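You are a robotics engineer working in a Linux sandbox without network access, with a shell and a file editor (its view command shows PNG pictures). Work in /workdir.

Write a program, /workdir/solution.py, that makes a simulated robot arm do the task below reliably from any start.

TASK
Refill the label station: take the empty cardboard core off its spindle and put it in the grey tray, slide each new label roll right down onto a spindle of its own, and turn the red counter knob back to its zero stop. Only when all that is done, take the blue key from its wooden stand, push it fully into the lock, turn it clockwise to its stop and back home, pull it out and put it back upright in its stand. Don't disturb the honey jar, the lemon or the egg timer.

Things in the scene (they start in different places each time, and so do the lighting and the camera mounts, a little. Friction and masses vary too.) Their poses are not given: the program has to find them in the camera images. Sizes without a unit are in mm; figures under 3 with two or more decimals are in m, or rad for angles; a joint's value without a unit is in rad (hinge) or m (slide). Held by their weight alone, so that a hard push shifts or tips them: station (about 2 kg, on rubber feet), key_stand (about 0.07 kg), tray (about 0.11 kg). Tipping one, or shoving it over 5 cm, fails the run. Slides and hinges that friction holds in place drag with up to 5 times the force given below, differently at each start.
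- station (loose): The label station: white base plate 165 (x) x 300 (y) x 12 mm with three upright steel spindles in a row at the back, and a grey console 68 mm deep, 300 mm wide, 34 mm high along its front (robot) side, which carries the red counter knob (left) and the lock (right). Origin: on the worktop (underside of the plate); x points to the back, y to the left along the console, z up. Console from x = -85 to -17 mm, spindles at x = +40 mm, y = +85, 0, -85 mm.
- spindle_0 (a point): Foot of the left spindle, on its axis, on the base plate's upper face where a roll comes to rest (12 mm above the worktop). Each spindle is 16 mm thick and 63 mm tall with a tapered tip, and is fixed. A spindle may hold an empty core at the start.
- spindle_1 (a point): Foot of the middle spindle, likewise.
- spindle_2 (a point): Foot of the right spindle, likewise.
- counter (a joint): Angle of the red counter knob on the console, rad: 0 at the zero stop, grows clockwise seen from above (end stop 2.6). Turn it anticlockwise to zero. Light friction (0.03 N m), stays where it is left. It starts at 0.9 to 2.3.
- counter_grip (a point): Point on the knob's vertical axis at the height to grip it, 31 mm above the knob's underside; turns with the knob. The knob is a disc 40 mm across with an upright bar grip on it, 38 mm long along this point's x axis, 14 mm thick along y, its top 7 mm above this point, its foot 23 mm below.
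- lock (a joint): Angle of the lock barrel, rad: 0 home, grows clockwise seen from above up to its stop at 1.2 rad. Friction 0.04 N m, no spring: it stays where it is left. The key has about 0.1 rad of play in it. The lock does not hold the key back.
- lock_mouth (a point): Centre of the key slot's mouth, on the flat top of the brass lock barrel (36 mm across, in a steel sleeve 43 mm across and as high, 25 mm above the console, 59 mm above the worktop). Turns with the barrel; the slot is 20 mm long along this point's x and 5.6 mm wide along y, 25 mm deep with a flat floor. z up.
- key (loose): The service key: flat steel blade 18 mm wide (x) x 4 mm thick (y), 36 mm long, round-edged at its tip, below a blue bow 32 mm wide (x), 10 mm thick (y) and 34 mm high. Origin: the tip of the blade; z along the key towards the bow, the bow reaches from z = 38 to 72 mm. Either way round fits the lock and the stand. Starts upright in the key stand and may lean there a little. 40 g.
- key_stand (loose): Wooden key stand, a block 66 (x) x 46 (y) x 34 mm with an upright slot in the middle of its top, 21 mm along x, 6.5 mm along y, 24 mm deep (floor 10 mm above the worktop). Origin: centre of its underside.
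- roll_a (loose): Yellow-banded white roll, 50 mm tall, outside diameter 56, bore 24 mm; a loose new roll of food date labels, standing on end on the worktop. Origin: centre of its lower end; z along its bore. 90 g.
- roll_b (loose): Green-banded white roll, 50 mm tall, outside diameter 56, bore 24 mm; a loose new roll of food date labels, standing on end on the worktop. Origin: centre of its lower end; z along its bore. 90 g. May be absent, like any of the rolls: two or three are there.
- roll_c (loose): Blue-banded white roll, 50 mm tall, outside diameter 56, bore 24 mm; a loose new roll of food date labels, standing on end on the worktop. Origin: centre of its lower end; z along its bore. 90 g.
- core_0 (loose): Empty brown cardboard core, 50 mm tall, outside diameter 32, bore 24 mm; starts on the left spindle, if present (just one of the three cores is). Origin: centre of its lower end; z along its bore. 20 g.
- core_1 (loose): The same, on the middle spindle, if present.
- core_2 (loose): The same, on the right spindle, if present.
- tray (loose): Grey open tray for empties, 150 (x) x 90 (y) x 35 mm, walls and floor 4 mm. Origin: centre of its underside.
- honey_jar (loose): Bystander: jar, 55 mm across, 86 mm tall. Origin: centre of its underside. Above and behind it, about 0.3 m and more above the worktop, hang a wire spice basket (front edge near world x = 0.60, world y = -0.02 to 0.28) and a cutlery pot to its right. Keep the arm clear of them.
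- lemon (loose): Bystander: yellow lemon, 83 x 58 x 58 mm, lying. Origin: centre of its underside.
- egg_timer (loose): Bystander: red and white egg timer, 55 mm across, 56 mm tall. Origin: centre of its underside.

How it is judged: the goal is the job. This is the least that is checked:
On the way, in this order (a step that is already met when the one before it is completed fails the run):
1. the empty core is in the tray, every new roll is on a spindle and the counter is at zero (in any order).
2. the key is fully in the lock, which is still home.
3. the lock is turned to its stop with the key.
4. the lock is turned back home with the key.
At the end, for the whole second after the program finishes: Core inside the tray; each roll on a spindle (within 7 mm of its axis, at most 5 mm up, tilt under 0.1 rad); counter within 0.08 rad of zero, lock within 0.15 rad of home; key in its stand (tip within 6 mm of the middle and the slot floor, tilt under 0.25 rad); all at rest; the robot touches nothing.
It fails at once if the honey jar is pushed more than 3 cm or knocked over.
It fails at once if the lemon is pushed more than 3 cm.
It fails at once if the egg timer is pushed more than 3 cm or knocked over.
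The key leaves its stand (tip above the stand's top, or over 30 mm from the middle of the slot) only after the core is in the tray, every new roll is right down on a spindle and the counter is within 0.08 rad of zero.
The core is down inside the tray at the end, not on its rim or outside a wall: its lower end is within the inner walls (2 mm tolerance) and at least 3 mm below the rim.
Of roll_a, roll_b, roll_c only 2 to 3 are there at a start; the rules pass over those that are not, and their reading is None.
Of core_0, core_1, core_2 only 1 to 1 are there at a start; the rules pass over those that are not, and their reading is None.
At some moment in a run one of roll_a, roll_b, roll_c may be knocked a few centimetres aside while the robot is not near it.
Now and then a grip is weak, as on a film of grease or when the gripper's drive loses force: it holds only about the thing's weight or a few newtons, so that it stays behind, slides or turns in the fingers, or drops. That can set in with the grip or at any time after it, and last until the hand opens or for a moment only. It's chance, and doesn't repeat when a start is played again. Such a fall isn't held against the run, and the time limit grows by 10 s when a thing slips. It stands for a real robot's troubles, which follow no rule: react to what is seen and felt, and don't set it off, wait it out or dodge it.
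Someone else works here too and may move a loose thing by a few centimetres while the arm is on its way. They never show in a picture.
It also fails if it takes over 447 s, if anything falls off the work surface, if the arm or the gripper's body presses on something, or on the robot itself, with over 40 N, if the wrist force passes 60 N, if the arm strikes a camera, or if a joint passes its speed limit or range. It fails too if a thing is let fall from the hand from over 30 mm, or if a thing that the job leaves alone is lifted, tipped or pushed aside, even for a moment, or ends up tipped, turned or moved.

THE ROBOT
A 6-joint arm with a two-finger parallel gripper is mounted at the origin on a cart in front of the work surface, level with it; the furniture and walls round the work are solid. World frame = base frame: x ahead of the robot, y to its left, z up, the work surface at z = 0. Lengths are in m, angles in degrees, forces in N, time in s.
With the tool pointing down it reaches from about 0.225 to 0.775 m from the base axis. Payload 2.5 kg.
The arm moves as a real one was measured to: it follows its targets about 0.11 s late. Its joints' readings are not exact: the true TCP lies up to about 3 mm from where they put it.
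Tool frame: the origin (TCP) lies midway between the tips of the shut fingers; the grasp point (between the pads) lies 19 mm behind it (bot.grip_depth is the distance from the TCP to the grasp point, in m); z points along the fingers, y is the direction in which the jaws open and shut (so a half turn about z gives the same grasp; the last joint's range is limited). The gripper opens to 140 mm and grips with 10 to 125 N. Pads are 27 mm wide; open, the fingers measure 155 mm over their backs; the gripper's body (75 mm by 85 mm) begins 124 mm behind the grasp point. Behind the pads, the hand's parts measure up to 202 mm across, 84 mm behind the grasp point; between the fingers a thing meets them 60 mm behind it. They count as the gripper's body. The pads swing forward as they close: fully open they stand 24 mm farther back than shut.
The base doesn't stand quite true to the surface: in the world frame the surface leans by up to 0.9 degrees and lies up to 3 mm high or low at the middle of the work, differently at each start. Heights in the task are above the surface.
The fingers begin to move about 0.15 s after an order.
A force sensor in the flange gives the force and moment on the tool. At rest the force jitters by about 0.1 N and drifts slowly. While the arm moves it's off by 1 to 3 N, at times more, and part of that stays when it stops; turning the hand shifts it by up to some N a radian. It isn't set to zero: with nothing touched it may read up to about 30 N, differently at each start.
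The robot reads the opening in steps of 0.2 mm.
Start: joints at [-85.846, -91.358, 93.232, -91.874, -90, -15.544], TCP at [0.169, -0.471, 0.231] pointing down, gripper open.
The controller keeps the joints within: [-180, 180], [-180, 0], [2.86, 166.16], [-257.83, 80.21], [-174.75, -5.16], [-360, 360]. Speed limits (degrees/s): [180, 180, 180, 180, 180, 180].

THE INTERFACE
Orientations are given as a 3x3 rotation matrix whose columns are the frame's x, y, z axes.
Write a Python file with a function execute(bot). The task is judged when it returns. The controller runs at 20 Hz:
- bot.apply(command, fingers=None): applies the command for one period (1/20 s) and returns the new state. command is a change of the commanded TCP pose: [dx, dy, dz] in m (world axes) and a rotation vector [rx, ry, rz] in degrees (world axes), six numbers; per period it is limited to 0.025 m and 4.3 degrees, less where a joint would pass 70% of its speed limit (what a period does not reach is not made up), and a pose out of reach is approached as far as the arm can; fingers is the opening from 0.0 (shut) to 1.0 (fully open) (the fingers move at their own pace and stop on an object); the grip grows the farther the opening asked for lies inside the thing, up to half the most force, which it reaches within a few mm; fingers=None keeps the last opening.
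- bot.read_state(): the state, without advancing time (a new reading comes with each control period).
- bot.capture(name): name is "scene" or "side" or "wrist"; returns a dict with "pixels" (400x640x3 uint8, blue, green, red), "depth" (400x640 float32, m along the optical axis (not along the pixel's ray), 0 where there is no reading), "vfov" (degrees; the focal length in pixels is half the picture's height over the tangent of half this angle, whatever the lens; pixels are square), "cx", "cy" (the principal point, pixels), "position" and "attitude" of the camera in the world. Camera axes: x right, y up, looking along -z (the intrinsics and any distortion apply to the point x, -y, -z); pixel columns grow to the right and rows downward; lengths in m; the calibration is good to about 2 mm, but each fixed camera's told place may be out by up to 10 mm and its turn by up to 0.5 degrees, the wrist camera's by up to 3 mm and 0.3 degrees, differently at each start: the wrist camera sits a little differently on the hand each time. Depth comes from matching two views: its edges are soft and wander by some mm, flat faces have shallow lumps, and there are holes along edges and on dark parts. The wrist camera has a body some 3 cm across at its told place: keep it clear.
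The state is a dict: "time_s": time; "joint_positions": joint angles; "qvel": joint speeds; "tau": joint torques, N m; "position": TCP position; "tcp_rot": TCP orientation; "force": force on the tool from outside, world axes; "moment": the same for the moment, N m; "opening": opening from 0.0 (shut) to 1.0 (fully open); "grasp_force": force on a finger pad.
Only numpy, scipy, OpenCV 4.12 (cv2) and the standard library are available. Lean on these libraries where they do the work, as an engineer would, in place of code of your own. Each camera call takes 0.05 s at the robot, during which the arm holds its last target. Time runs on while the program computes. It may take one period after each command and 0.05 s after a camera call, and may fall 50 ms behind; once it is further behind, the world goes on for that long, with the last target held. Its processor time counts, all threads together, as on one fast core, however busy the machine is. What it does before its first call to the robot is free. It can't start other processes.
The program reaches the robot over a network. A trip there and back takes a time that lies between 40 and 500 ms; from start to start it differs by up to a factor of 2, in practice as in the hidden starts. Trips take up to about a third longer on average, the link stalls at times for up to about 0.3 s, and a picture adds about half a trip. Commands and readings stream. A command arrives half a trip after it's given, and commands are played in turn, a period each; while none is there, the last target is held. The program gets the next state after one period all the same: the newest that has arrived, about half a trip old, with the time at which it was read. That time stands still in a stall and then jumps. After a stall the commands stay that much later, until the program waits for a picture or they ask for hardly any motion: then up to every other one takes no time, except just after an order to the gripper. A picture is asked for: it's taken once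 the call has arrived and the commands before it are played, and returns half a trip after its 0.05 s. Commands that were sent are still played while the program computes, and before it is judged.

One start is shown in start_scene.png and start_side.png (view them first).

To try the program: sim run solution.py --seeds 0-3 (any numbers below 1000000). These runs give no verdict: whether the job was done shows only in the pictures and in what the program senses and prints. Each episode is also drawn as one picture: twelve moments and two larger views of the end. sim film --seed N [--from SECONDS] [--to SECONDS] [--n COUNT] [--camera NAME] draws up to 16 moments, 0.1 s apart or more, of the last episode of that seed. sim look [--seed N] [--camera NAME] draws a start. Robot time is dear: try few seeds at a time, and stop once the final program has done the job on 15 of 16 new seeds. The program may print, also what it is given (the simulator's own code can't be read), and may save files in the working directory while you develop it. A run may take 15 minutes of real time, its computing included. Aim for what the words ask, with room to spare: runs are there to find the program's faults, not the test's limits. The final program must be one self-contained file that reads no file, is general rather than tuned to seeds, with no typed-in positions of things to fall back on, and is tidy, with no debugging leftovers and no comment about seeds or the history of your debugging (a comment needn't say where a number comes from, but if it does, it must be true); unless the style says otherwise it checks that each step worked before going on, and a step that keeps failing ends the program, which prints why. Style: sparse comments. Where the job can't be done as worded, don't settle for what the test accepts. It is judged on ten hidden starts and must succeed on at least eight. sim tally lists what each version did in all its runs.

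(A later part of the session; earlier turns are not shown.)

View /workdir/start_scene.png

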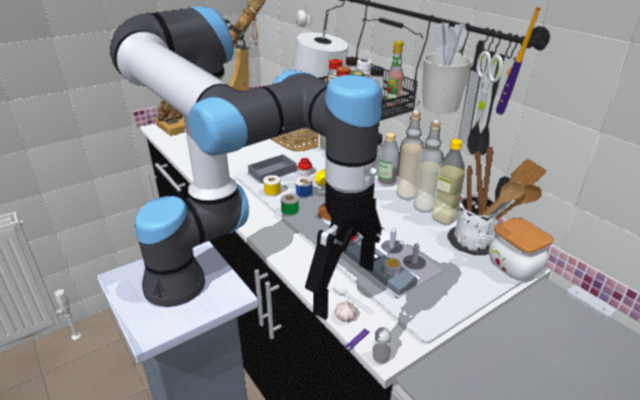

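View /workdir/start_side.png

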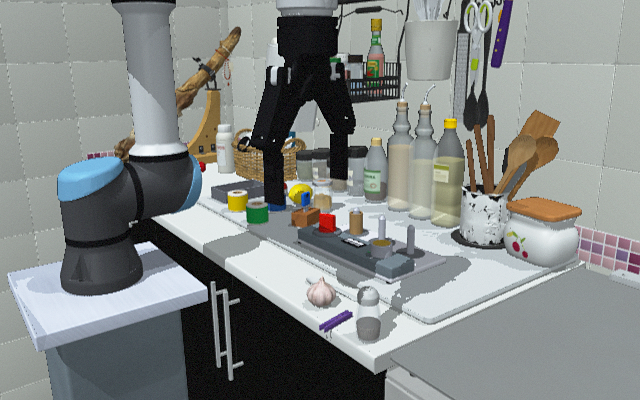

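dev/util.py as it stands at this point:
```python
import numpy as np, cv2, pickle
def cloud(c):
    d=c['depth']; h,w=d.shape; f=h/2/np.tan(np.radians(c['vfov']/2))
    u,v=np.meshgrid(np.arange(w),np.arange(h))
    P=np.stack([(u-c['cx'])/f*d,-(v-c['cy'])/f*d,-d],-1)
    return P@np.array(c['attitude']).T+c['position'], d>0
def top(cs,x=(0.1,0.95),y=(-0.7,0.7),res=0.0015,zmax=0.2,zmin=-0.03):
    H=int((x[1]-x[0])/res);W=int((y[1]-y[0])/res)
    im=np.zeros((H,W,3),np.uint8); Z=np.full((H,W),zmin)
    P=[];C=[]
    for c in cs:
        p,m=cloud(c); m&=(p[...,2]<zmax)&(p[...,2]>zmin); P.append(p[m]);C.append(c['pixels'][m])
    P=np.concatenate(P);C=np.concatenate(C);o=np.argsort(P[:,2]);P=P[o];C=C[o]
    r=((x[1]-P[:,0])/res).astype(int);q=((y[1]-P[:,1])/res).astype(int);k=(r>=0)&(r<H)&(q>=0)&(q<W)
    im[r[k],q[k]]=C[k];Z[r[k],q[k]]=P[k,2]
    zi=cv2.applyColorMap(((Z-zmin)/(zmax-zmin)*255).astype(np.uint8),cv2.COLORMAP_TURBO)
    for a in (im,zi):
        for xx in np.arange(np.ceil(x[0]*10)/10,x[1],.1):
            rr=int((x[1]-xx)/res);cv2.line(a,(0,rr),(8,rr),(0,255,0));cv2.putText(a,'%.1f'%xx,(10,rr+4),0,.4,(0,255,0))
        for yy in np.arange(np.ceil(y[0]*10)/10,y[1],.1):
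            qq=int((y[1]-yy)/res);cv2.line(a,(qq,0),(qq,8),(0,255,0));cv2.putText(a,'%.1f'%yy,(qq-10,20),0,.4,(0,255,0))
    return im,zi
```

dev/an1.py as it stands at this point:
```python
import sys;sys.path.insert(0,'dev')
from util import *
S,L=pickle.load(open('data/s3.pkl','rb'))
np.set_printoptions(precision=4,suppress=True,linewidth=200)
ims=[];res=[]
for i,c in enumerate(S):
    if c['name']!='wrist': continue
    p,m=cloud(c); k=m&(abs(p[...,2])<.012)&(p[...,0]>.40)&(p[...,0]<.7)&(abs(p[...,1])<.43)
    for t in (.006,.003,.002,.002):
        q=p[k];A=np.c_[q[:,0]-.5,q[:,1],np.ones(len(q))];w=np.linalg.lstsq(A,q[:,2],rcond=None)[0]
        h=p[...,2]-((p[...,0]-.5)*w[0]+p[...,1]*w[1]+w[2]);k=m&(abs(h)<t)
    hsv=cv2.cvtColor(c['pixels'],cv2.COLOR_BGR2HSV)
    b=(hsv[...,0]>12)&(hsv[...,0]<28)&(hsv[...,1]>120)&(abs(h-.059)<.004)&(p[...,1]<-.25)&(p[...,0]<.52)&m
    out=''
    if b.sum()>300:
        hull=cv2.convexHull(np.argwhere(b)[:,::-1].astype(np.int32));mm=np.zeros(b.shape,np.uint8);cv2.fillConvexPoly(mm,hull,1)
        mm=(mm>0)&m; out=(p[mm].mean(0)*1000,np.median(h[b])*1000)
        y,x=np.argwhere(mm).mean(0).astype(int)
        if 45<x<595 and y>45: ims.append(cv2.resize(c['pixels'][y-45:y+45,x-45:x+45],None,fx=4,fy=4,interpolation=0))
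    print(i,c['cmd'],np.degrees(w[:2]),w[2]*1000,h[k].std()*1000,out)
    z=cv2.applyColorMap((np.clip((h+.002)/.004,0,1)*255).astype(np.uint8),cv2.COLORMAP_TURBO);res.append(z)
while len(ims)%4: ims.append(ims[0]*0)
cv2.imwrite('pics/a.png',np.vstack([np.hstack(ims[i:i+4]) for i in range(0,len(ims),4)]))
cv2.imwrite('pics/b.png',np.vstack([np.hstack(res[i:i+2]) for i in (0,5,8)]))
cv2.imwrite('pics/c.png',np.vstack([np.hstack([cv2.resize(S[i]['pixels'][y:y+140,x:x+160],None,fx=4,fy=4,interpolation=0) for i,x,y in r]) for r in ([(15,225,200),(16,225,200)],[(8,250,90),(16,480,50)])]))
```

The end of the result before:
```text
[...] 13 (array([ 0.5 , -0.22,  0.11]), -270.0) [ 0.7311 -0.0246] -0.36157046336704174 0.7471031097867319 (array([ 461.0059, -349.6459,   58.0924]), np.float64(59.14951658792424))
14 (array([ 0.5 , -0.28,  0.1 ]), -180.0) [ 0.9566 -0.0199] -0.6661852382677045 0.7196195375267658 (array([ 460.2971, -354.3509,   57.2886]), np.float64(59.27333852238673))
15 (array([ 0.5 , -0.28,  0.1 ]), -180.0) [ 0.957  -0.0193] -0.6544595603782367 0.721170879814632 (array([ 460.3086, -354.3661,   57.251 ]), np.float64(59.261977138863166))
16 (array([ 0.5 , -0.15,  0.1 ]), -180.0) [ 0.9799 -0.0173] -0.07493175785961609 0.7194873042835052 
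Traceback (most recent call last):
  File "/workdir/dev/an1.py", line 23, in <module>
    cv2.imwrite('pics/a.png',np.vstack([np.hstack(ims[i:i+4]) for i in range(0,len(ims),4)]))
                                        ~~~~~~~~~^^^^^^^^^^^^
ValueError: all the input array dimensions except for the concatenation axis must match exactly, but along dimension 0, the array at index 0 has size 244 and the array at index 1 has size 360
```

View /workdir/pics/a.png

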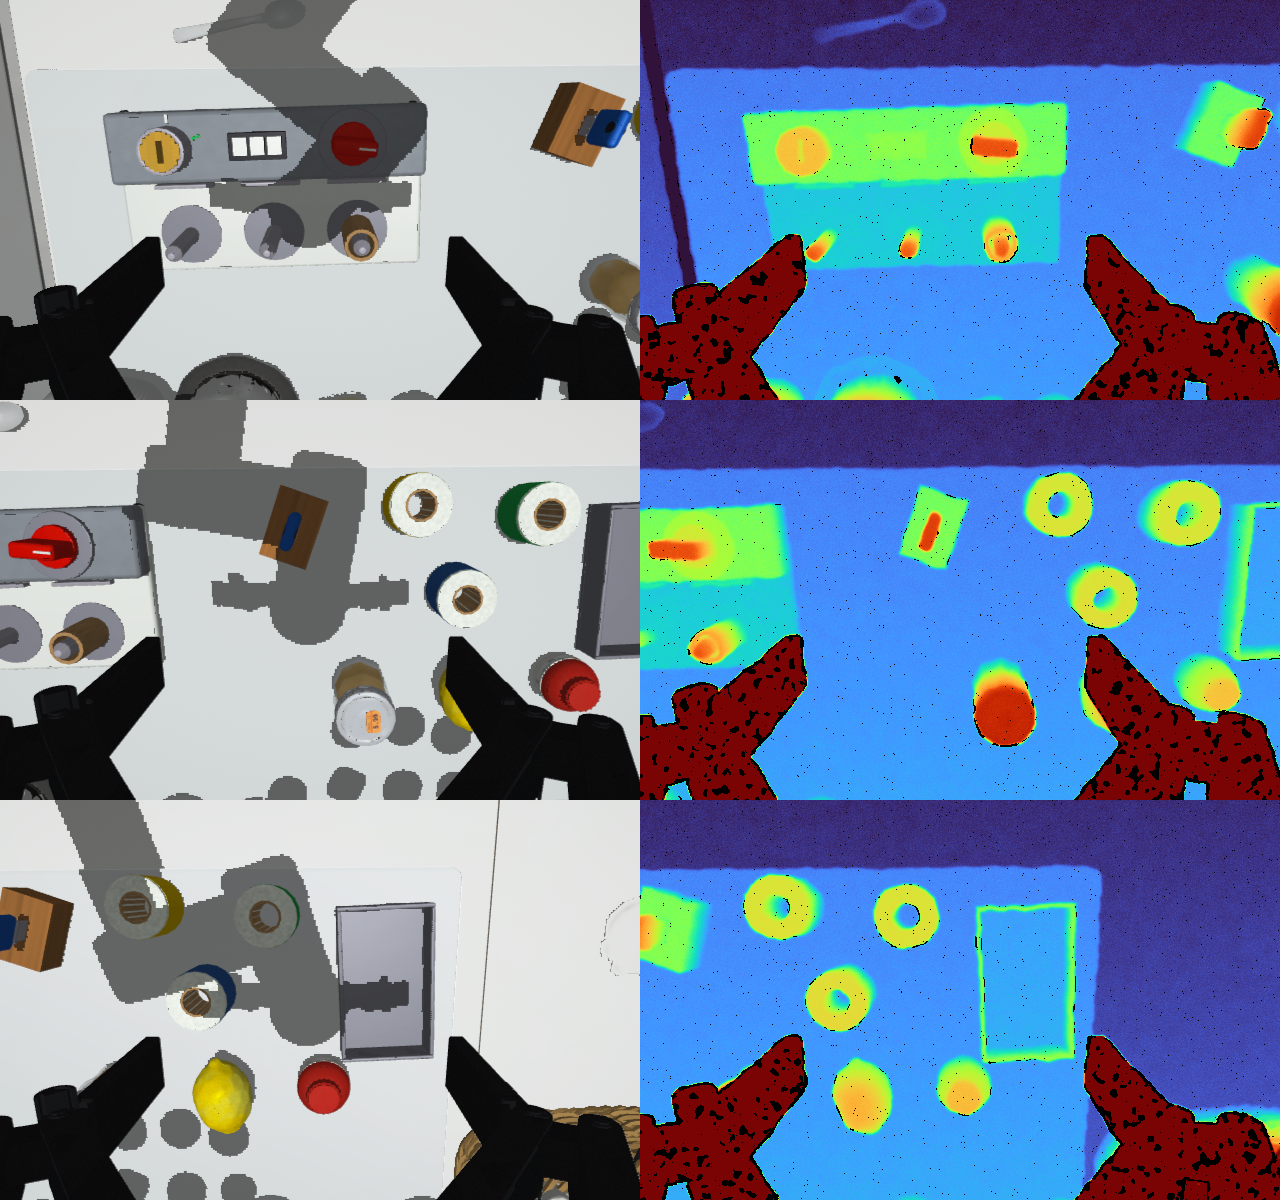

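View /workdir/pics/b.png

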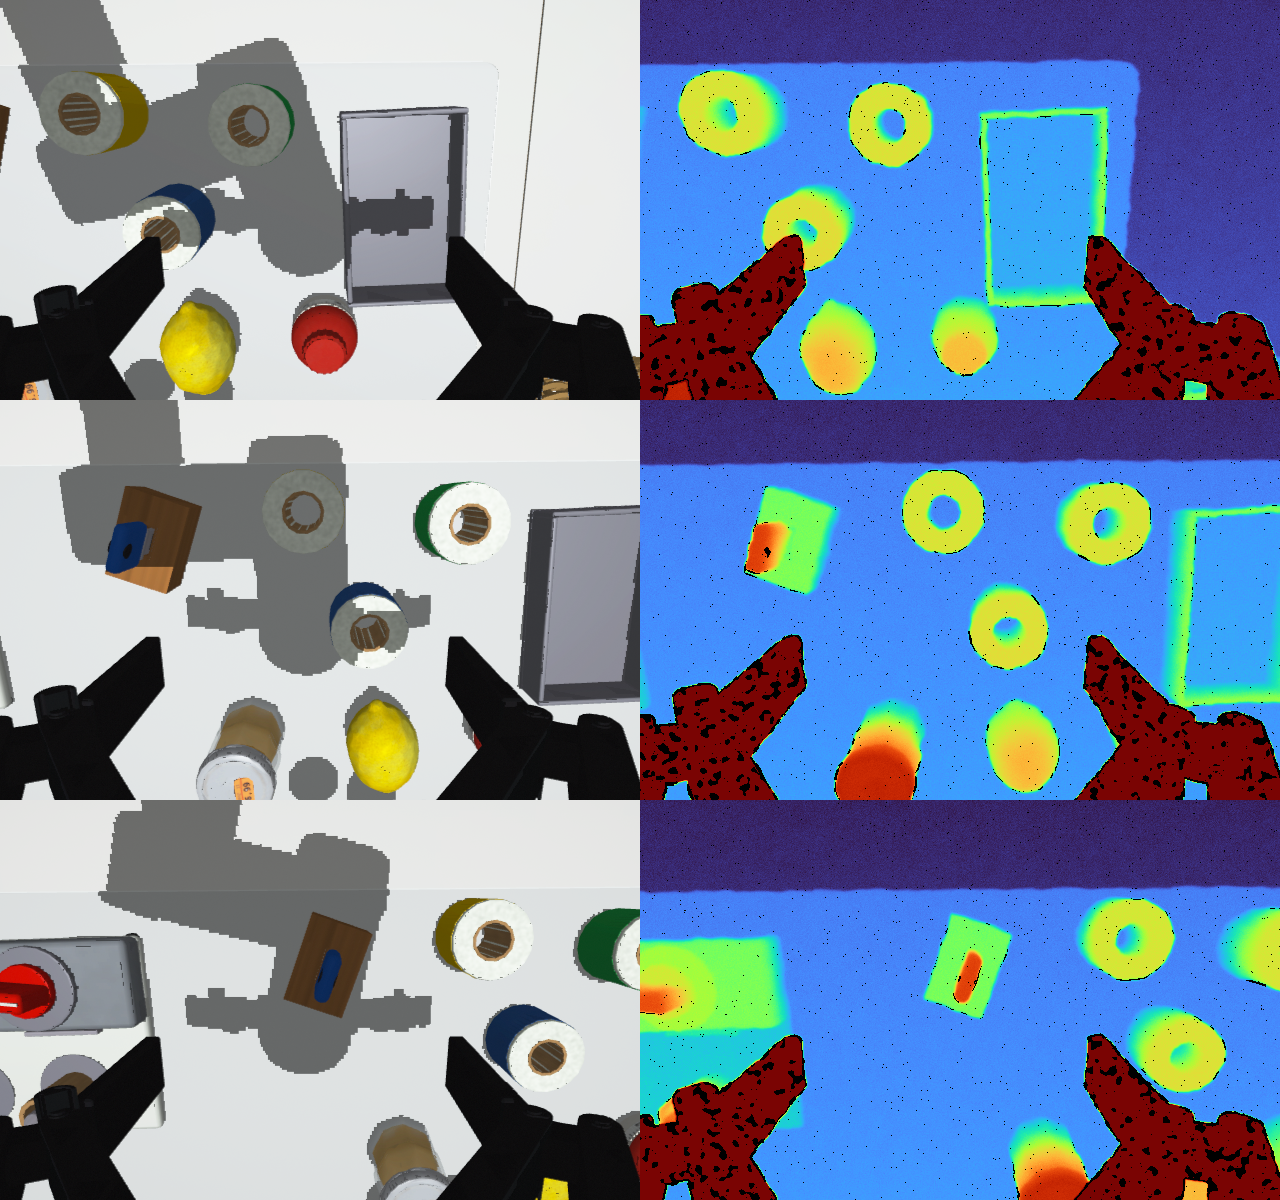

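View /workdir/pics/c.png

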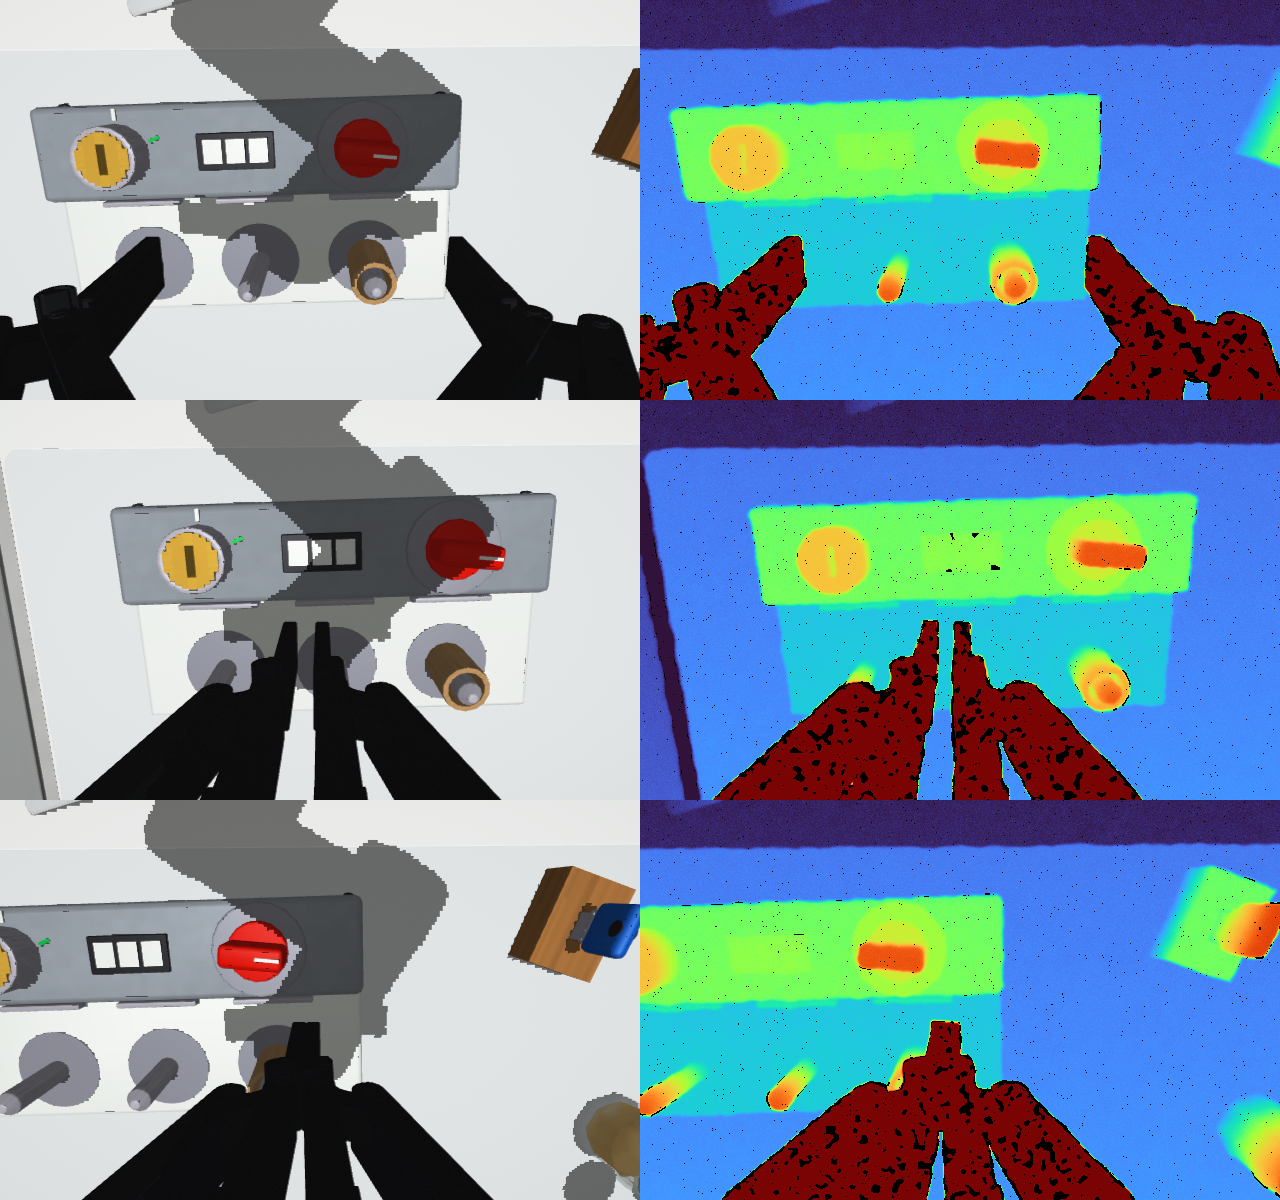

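```bash
cd /workdir; sed -i 's/and y>45/and 45<y<355/' dev/an1.py; python3 dev/an1.py >/dev/null; python3 -c "
import cv2,numpy as np
a,b,c=[cv2.imread('pics/%s.png'%k) for k in 'abc']
cv2.imwrite('pics/a.png',np.vstack([a[:,:1280],cv2.resize(b,None,fx=1,fy=.5)]))"
```

View /workdir/pics/a.png

View /workdir/pics/c.png

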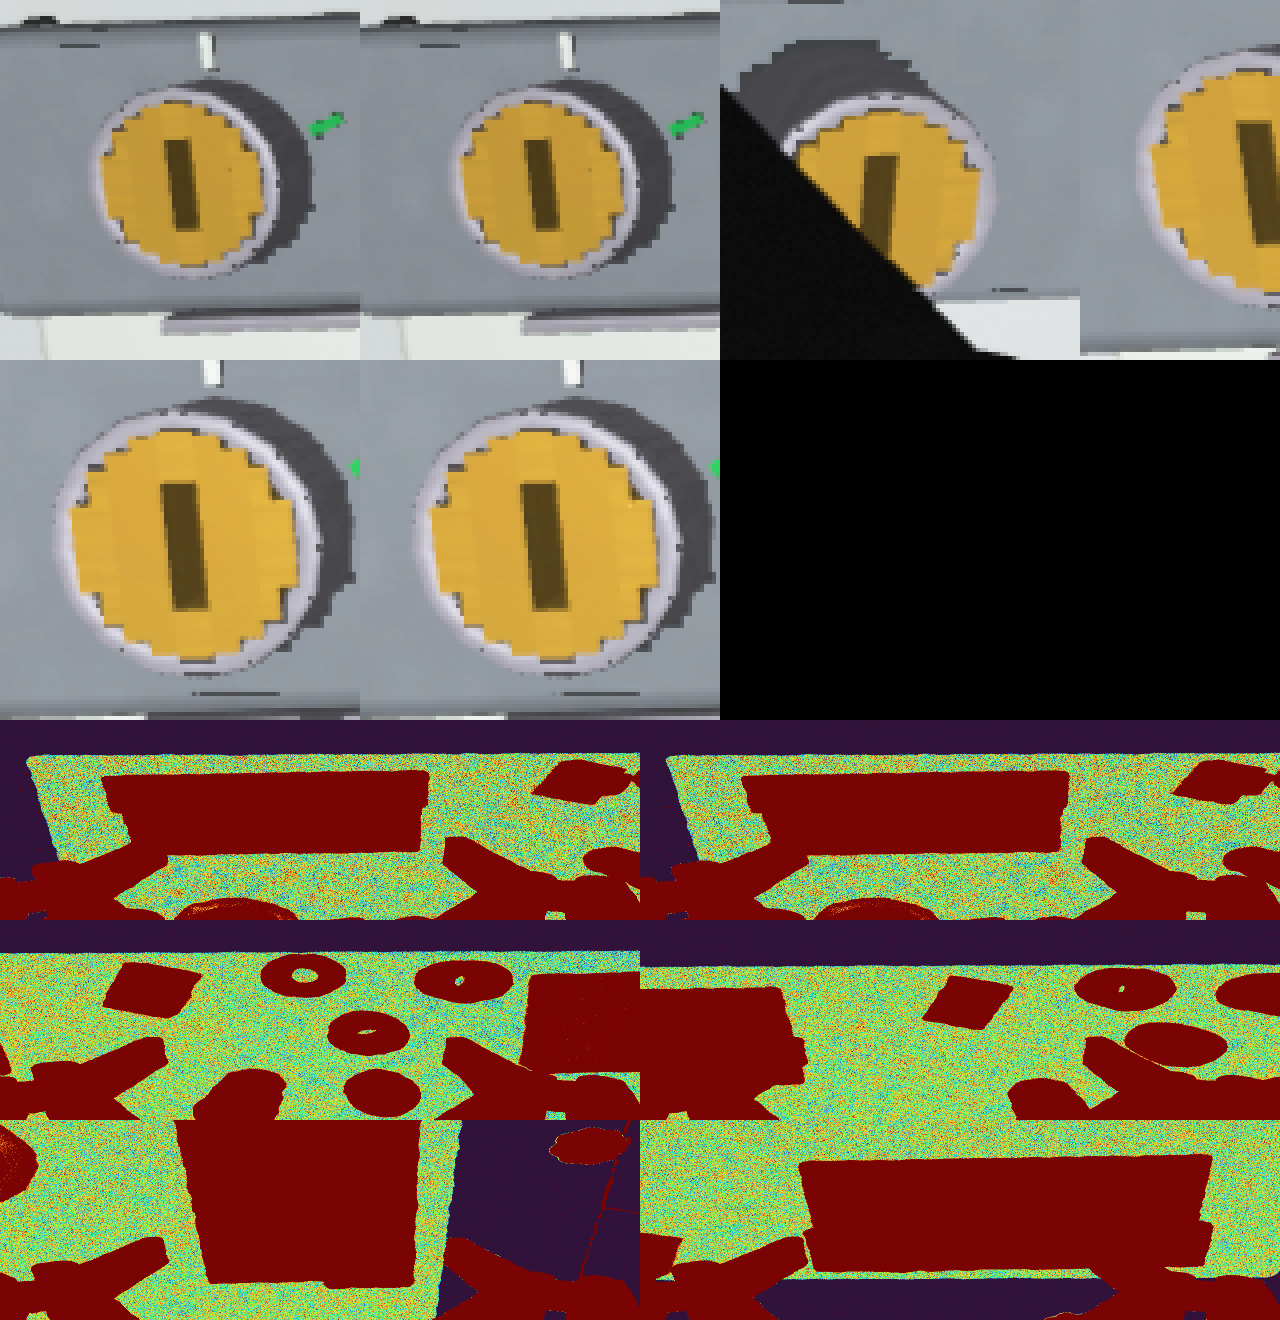

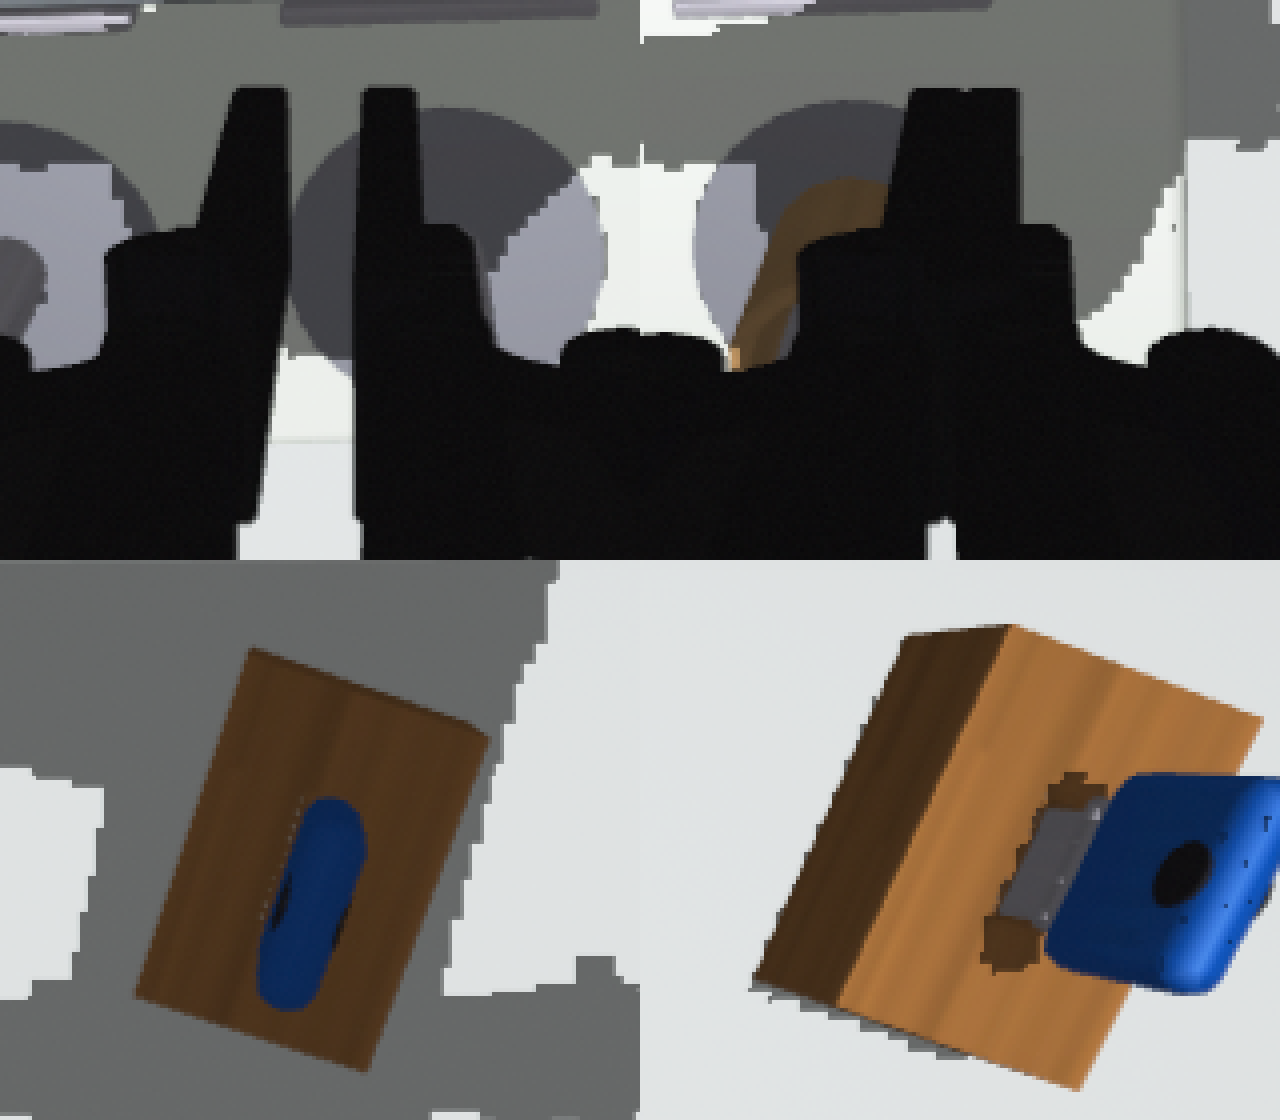

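```bash
cd /workdir; cat > dev/an2.py <<'E'
import sys;sys.path.insert(0,'dev')
from util import *
import numpy as np
S,L=pickle.load(open('data/s3.pkl','rb'))
np.set_printoptions(precision=2,suppress=True,linewidth=200)
def lev(c):
    p,m=cloud(c); k=m&(abs(p[...,2])<.012)&(p[...,0]>.40)&(p[...,0]<.7)&(abs(p[...,1])<.43)
    for t in (.006,.003,.002,.002):
        q=p[k];A=np.c_[q[:,0]-.5,q[:,1],np.ones(len(q))];w=np.linalg.lstsq(A,q[:,2],rcond=None)[0]
        h=p[...,2]-((p[...,0]-.5)*w[0]+p[...,1]*w[1]+w[2]);k=m&(abs(h)<t)
    p[...,0]+=h*w[0];p[...,1]+=h*w[1];p[...,2]=h
    return p*1000,m
for i in (0,10,11,12,13,14,16):
    c=S[i];p,m=lev(c);h=p[...,2]
    hsv=cv2.cvtColor(c['pixels'],cv2.COLOR_BGR2HSV)
    red=m&((hsv[...,0]<8)|(hsv[...,0]>172))&(hsv[...,1]>140)&(p[...,1]<-100)
    print(i,'red hist',[(b,n) for n,b in zip(*np.histogram(h[red],np.arange(30,82))) if n>60] if i==12 else '')
    def rect(k):
        n,l,st,_=cv2.connectedComponentsWithStats(cv2.morphologyEx(k.astype(np.uint8),cv2.MORPH_OPEN,np.ones((2,2))));j=1+np.argmax(st[1:,4]);q=p[l==j]
        r=cv2.minAreaRect(q[:,:2].astype(np.float32));return np.r_[r[0],r[1],r[2],np.median(q[:,2])]
    print(' console',rect(m&(abs(h-35)<4)&(p[...,1]<-50)&(p[...,0]>380)),' bar',rect(red&(h>69)))
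    if i==12:
        for y in (-171,-256):
            k=m&(h>60)&(h<90)&(abs(p[...,1]-y)<30)&(p[...,0]>520); k&=h>72;print('sp',p[k].mean(0),np.percentile(h[k],90))
c=S[12];p,m=lev(c);print('counter',np.median(p[m&(p[...,0]<370)][:,2]), 'plate',np.median(p[m&(abs(p[...,2]-12)<3)][:,2]))
# gripper in tool frame
im=np.zeros((800,1500,3),np.uint8)
for j,i in enumerate((12,14,15)):
    c=S[i];p,m=cloud(c);s=c['state'];q=((p-s['position'])@s['tcp_rot'])[m]*1000;q=q[q[:,2]<8]
    u=(q[:,1]*2+250+500*j).astype(int);v=(q[:,2]*2+350).astype(int);k=(u>=0)&(u<1500)&(v>=0)
    im[v[k],u[k]]=255; im[v[k]+400,np.clip((q[k,0]*2+250+500*j).astype(int),0,1499)]=255
for z in range(0,170,20): cv2.putText(im,str(-z),(0,350-2*z),0,.4,(0,255,0))
for j in range(3):
  for y in range(-100,101,20): cv2.putText(im,str(y),(240+500*j+2*y,390),0,.3,(0,255,0))
cv2.imwrite('pics/a.png',im)
for s in L:
    if abs(s['time_s']-7.8)<.06 or abs(s['time_s']-36.8)<.04: print(s['time_s'],s['position'])
E
python3 dev/an2.py
```

View /workdir/pics/a.png

View /workdir/pics/film_4_2.png

```text
0 red hist 
 console [ 453.74 -261.87   80.54  298.78    1.45   34.52]  bar [ 447.16 -195.74   70.89   30.33   48.1    77.9 ]
10 red hist 
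 console [ 459.51 -233.74   70.96  251.25    2.08   34.52]  bar [ 467.94 -229.88   23.73  157.8    13.24   77.84]
11 red hist 
 console [ 505.15 -265.17  170.14  302.77    1.37   34.47]  bar [ 517.03 -194.36   37.47  153.99   79.52   77.45]
12 red hist [(np.int64(46), np.int64(84)), (np.int64(47), np.int64(282)), (np.int64(48), np.int64(452)), (np.int64(49), np.int64(173)), (np.int64(76), np.int64(126)), (np.int64(77), np.int64(396)), (np.int64(78), np.int64(463)), (np.int64(79), np.int64(121))]
 console [ 458.18 -262.3    71.95  300.23    1.98   34.47]  bar [ 451.53 -192.82   67.09   28.95   55.04   77.85]
sp [ 545.64 -176.98   74.01] 75.55357167671797
sp [ 548.28 -260.94   74.1 ] 75.5306245776132
13 red hist 
 console [ 463.34 -248.71  270.2    89.8    87.94   34.48]  bar [ 472.4  -163.49   93.8    28.88   52.6    77.6 ]
14 red hist 
 console [ 456.92 -260.59   73.9   304.43    1.68   34.51]  bar [ 447.34 -215.64  123.48   19.79   73.47   77.89]
16 red hist 
 console [ 459.97 -241.85   69.94  256.77    2.61   34.51]  bar [ 450.79 -167.66   30.49   73.46   27.27   77.75]
counter -14.77984349574937 plate 12.633920302963428
7.7583 [ 0.49 -0.08  0.21]
7.825 [ 0.49 -0.06  0.21]
36.8 [ 0.5  -0.22  0.11]
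```

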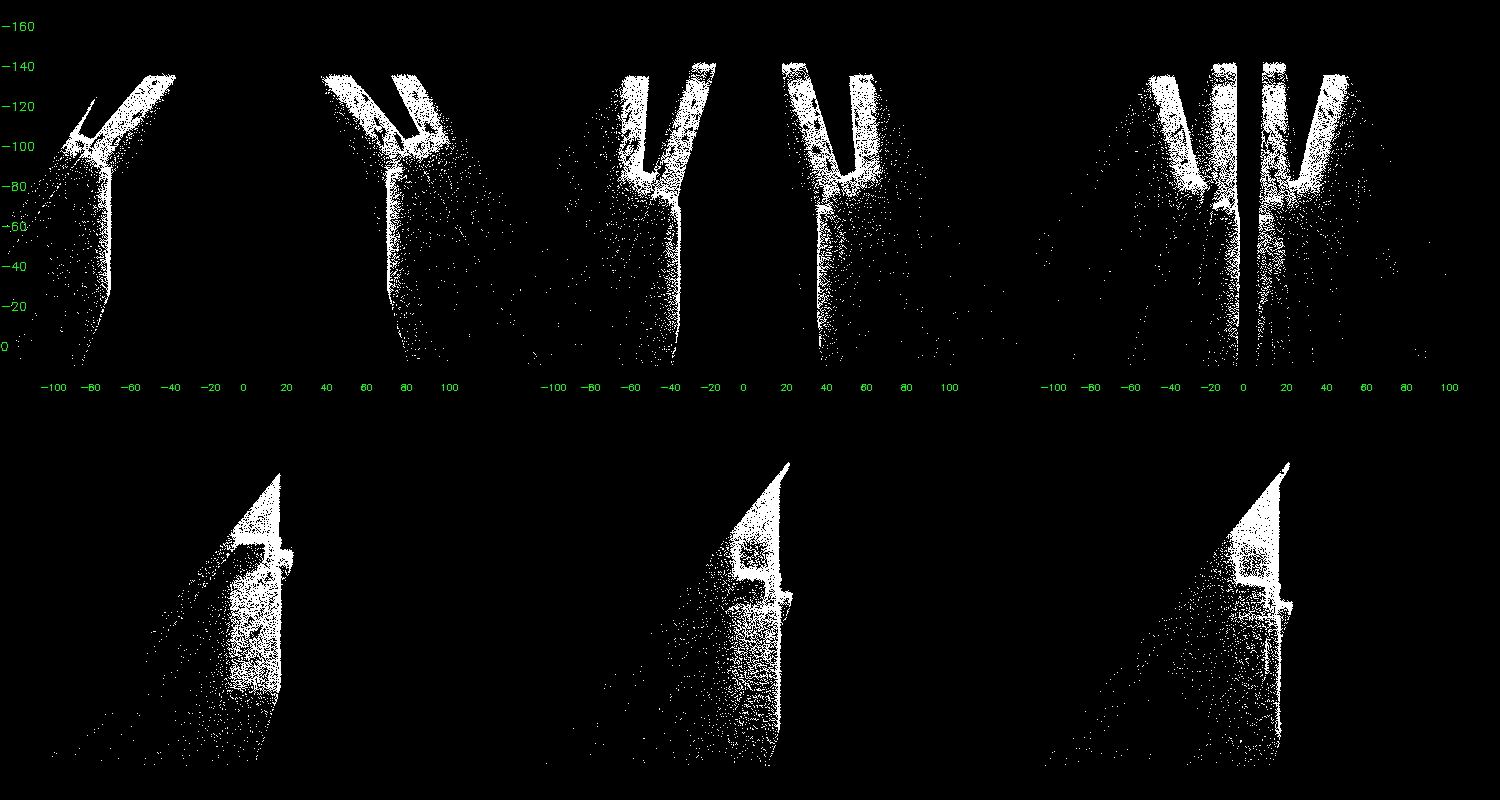

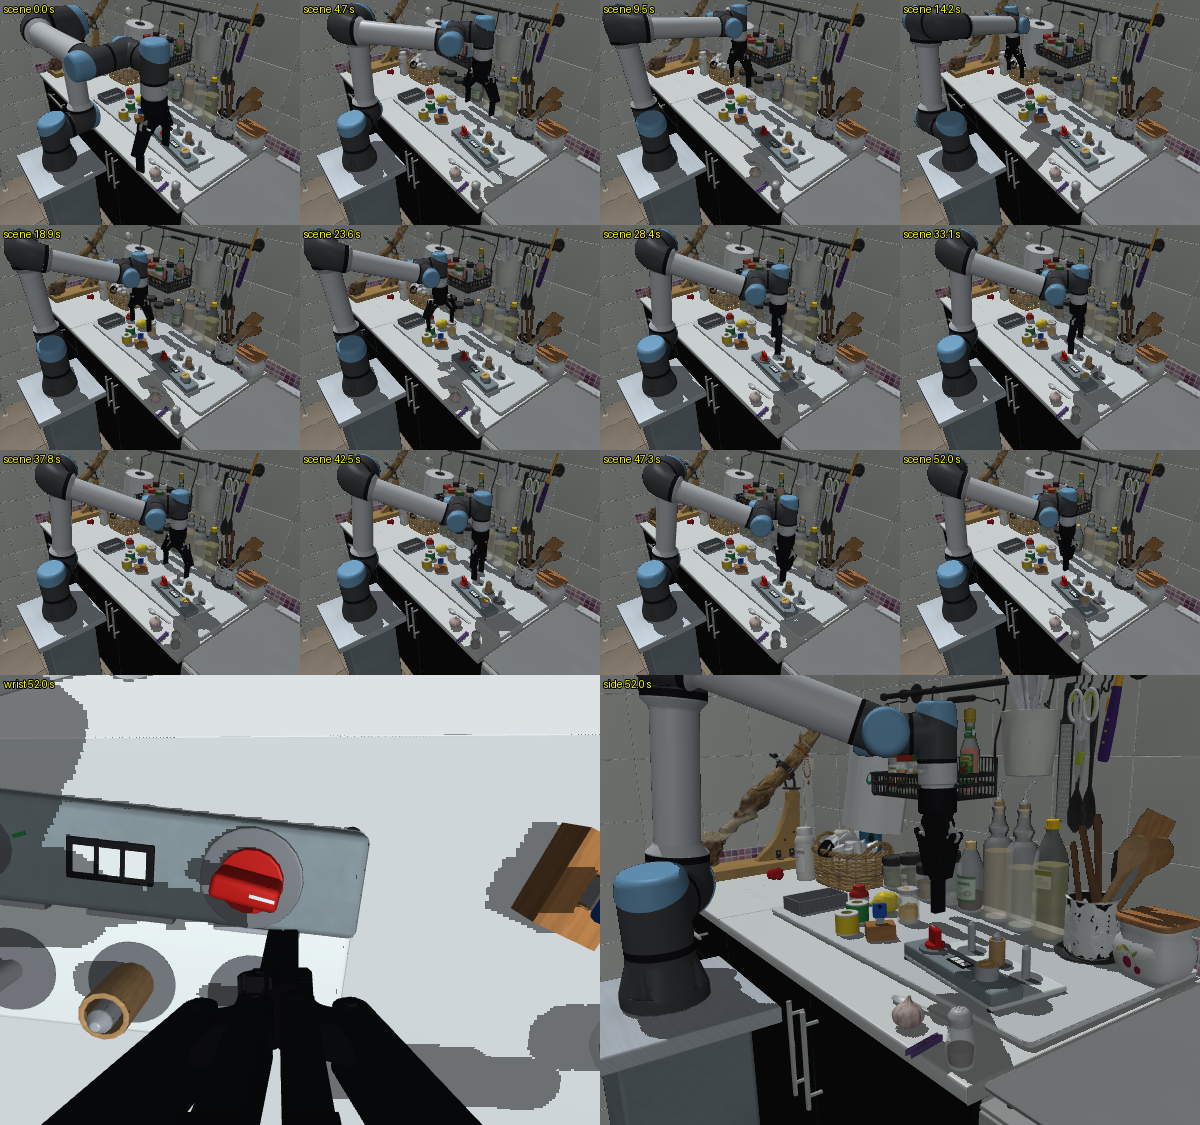

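```bash
cd /workdir; cat > dev/an3.py <<'E'
import sys;sys.path.insert(0,'dev')
from util import *
from scipy.optimize import least_squares
from scipy.spatial.transform import Rotation as Ro
S,L=pickle.load(open('data/s3.pkl','rb'))
np.set_printoptions(precision=2,suppress=True,linewidth=200)
# hand-eye from the table plane and colour features at several yaws
def plane_pts(c):
    p,m=cloud(c); k=m&(abs(p[...,2])<.012)&(p[...,0]>.40)&(p[...,0]<.7)&(abs(p[...,1])<.43)
    for t in (.006,.003,.002,.002):
        q=p[k];A=np.c_[q[:,0]-.5,q[:,1],np.ones(len(q))];w=np.linalg.lstsq(A,q[:,2],rcond=None)[0]
        h=p[...,2]-((p[...,0]-.5)*w[0]+p[...,1]*w[1]+w[2]);k=m&(abs(h)<t)
    return p,m,h,w
T=[]
for i in (10,11,12,13):
    c=S[i];p,m,h,w=plane_pts(c);s=c['state']
    # top view on the console plane
    f=200/np.tan(np.radians(c['vfov']/2))
    X,Y=np.meshgrid(np.arange(.42,.5,.00025),np.arange(-.3,-.22,.00025),indexing='ij');Z=(X-.5)*w[0]+Y*w[1]+w[2]+.036
    q=(np.stack([X,Y,Z],-1)-c['position'])@c['attitude']
    im=cv2.remap(c['pixels'],(c['cx']-f*q[...,0]/q[...,2]).astype('f'),(c['cy']+f*q[...,1]/q[...,2]).astype('f'),1)
    g=im.mean(2); T.append(im)
    b=(g<50)&(cv2.blur(g,(1,1))>0); n,l,st,ce=cv2.connectedComponentsWithStats(b.astype(np.uint8)); 
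    j=l[(np.hypot(X-.457,Y+.262)<.012)&b]; j=np.bincount(j).argmax(); r=cv2.minAreaRect(np.argwhere(l==j).astype('f'));print(c['cmd'][1],np.array(r[0])*.25+(420,-300),np.array(r[1])*.25,r[2])
cv2.imwrite('pics/a.png',np.hstack(T))
def cross(v):
    lo,hi=min(v[0],v[-1]),max(v[0],v[-1]); a=(v-lo)/(hi-lo)
    return a.sum()-.5 if v[0]>v[-1] else (1-a).sum()-.5
def tool_ray(c,s,u,v):
    f=200/np.tan(np.radians(c['vfov']/2)); R=s['tcp_rot']
    return R.T@(c['position']-s['position'])*1000, R.T@c['attitude']@np.array([(u-c['cx'])/f,-(v-c['cy'])/f,-1])
d=pickle.load(open('data/p0.pkl','rb'));d['wrist']['state']=d['s']
for c in (d['wrist'],S[0],S[2],S[3],S[6],S[8]):
    g=c['pixels'].astype(float).mean(2);s=c['state']
    cl=np.mean([153+cross(g[r,153:171]) for r in range(250,256)]);cr=np.mean([438+cross(g[r,438:456]) for r in range(250,256)])
    tl=np.mean([230+cross(g[230:245,u]) for u in range(int(cl)-8,int(cl)-3)]);tr=np.mean([230+cross(g[230:245,u]) for u in range(int(cr)+4,int(cr)+9)])
    o,a=tool_ray(c,s,cl,252.5);o,b=tool_ray(c,s,cr,252.5);t=140/(b[1]-a[1]);z=(o+t*a)[2]
    o,e=tool_ray(c,s,(cl+cr)/2,(tl+tr)/2)
    print(np.array([cl,cr,tl,tr]),o+t*(a+b)/2,o+e*(z-o[2])/e[2])
c=S[16];g=c['pixels'].astype(float).mean(2);s=c['state']
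tr=np.mean([215+cross(g[215:229,u]) for u in range(296,302)]);cl=285+cross(g[224,285:299]);cr=313+cross(g[224,313:326]);print(tr,cl,cr)
o,e=tool_ray(c,s,(cl+cr)/2,tr);print(o+e*(0-o[2])/e[2])
p,m=cloud(c);q=((p-s['position'])@s['tcp_rot'])*1000
for r in range(226,290,8): k=m[r:r+4,298:314]; print(r,np.median(q[r:r+4,298:314][k],0))
c=S[0];s=c['state'];p,m=cloud(c);q=((p-s['position'])@s['tcp_rot'])*1000
for r,u in((270,145),(285,135),(270,462),(285,475)): k=m[r:r+8,u:u+8]; print(r,np.median(q[r:r+8,u:u+8][k],0))
E
python3 dev/an3.py
```

View /workdir/pics/a.png

```text
-90.0 [ 460.62 -265.12] [ 0.25 14.75] 90.0
0.0 [ 453.95 -263.12] [3.47 1.21] 7.125016689300537
-180.0 [ 457.62 -265.5 ] [7.75 0.5 ] -0.0
-270.0 [ 458.9  -274.61] [25.71 43.87] 2.642545223236084
[155.9  442.38 236.82 237.37] [  6.15  -3.23 -25.87] [ 14.11  -3.12 -25.86]
[159.26 447.24 236.25 235.95] [  6.56  -1.18 -26.91] [ 14.99  -1.08 -26.89]
[162.84 446.96 237.08 235.97] [  5.49  -0.49 -24.23] [ 13.81  -0.4  -24.21]
[160.94 447.29 236.25 235.95] [  6.11  -0.81 -25.78] [ 14.58  -0.71 -25.76]
[162.28 447.09 237.39 236.23] [  5.69  -0.58 -24.72] [ 13.84  -0.49 -24.7 ]
[160.94 447.27 236.14 235.99] [  6.11  -0.81 -25.78] [ 14.6   -0.71 -25.76]
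221.47321834590358 291.71 319.44736842105266
[13.77 -0.97  0.  ]
226 [ 14.51  -0.42 -12.85]
234 [ 14.71   0.2  -25.17]
242 [ 14.81   0.38 -36.53]
250 [ 14.46  -0.33 -45.96]
258 [ 14.61   0.8  -54.97]
266 [ 14.64   1.94 -62.29]
274 [ 13.07   1.47 -67.06]
282 [ 13.12   1.84 -74.2 ]
270 [  2.77 -70.61 -43.16]
285 [  1.49 -70.2  -54.81]
270 [  7.54  69.08 -53.62]
285 [  8.18  69.17 -67.66]
```

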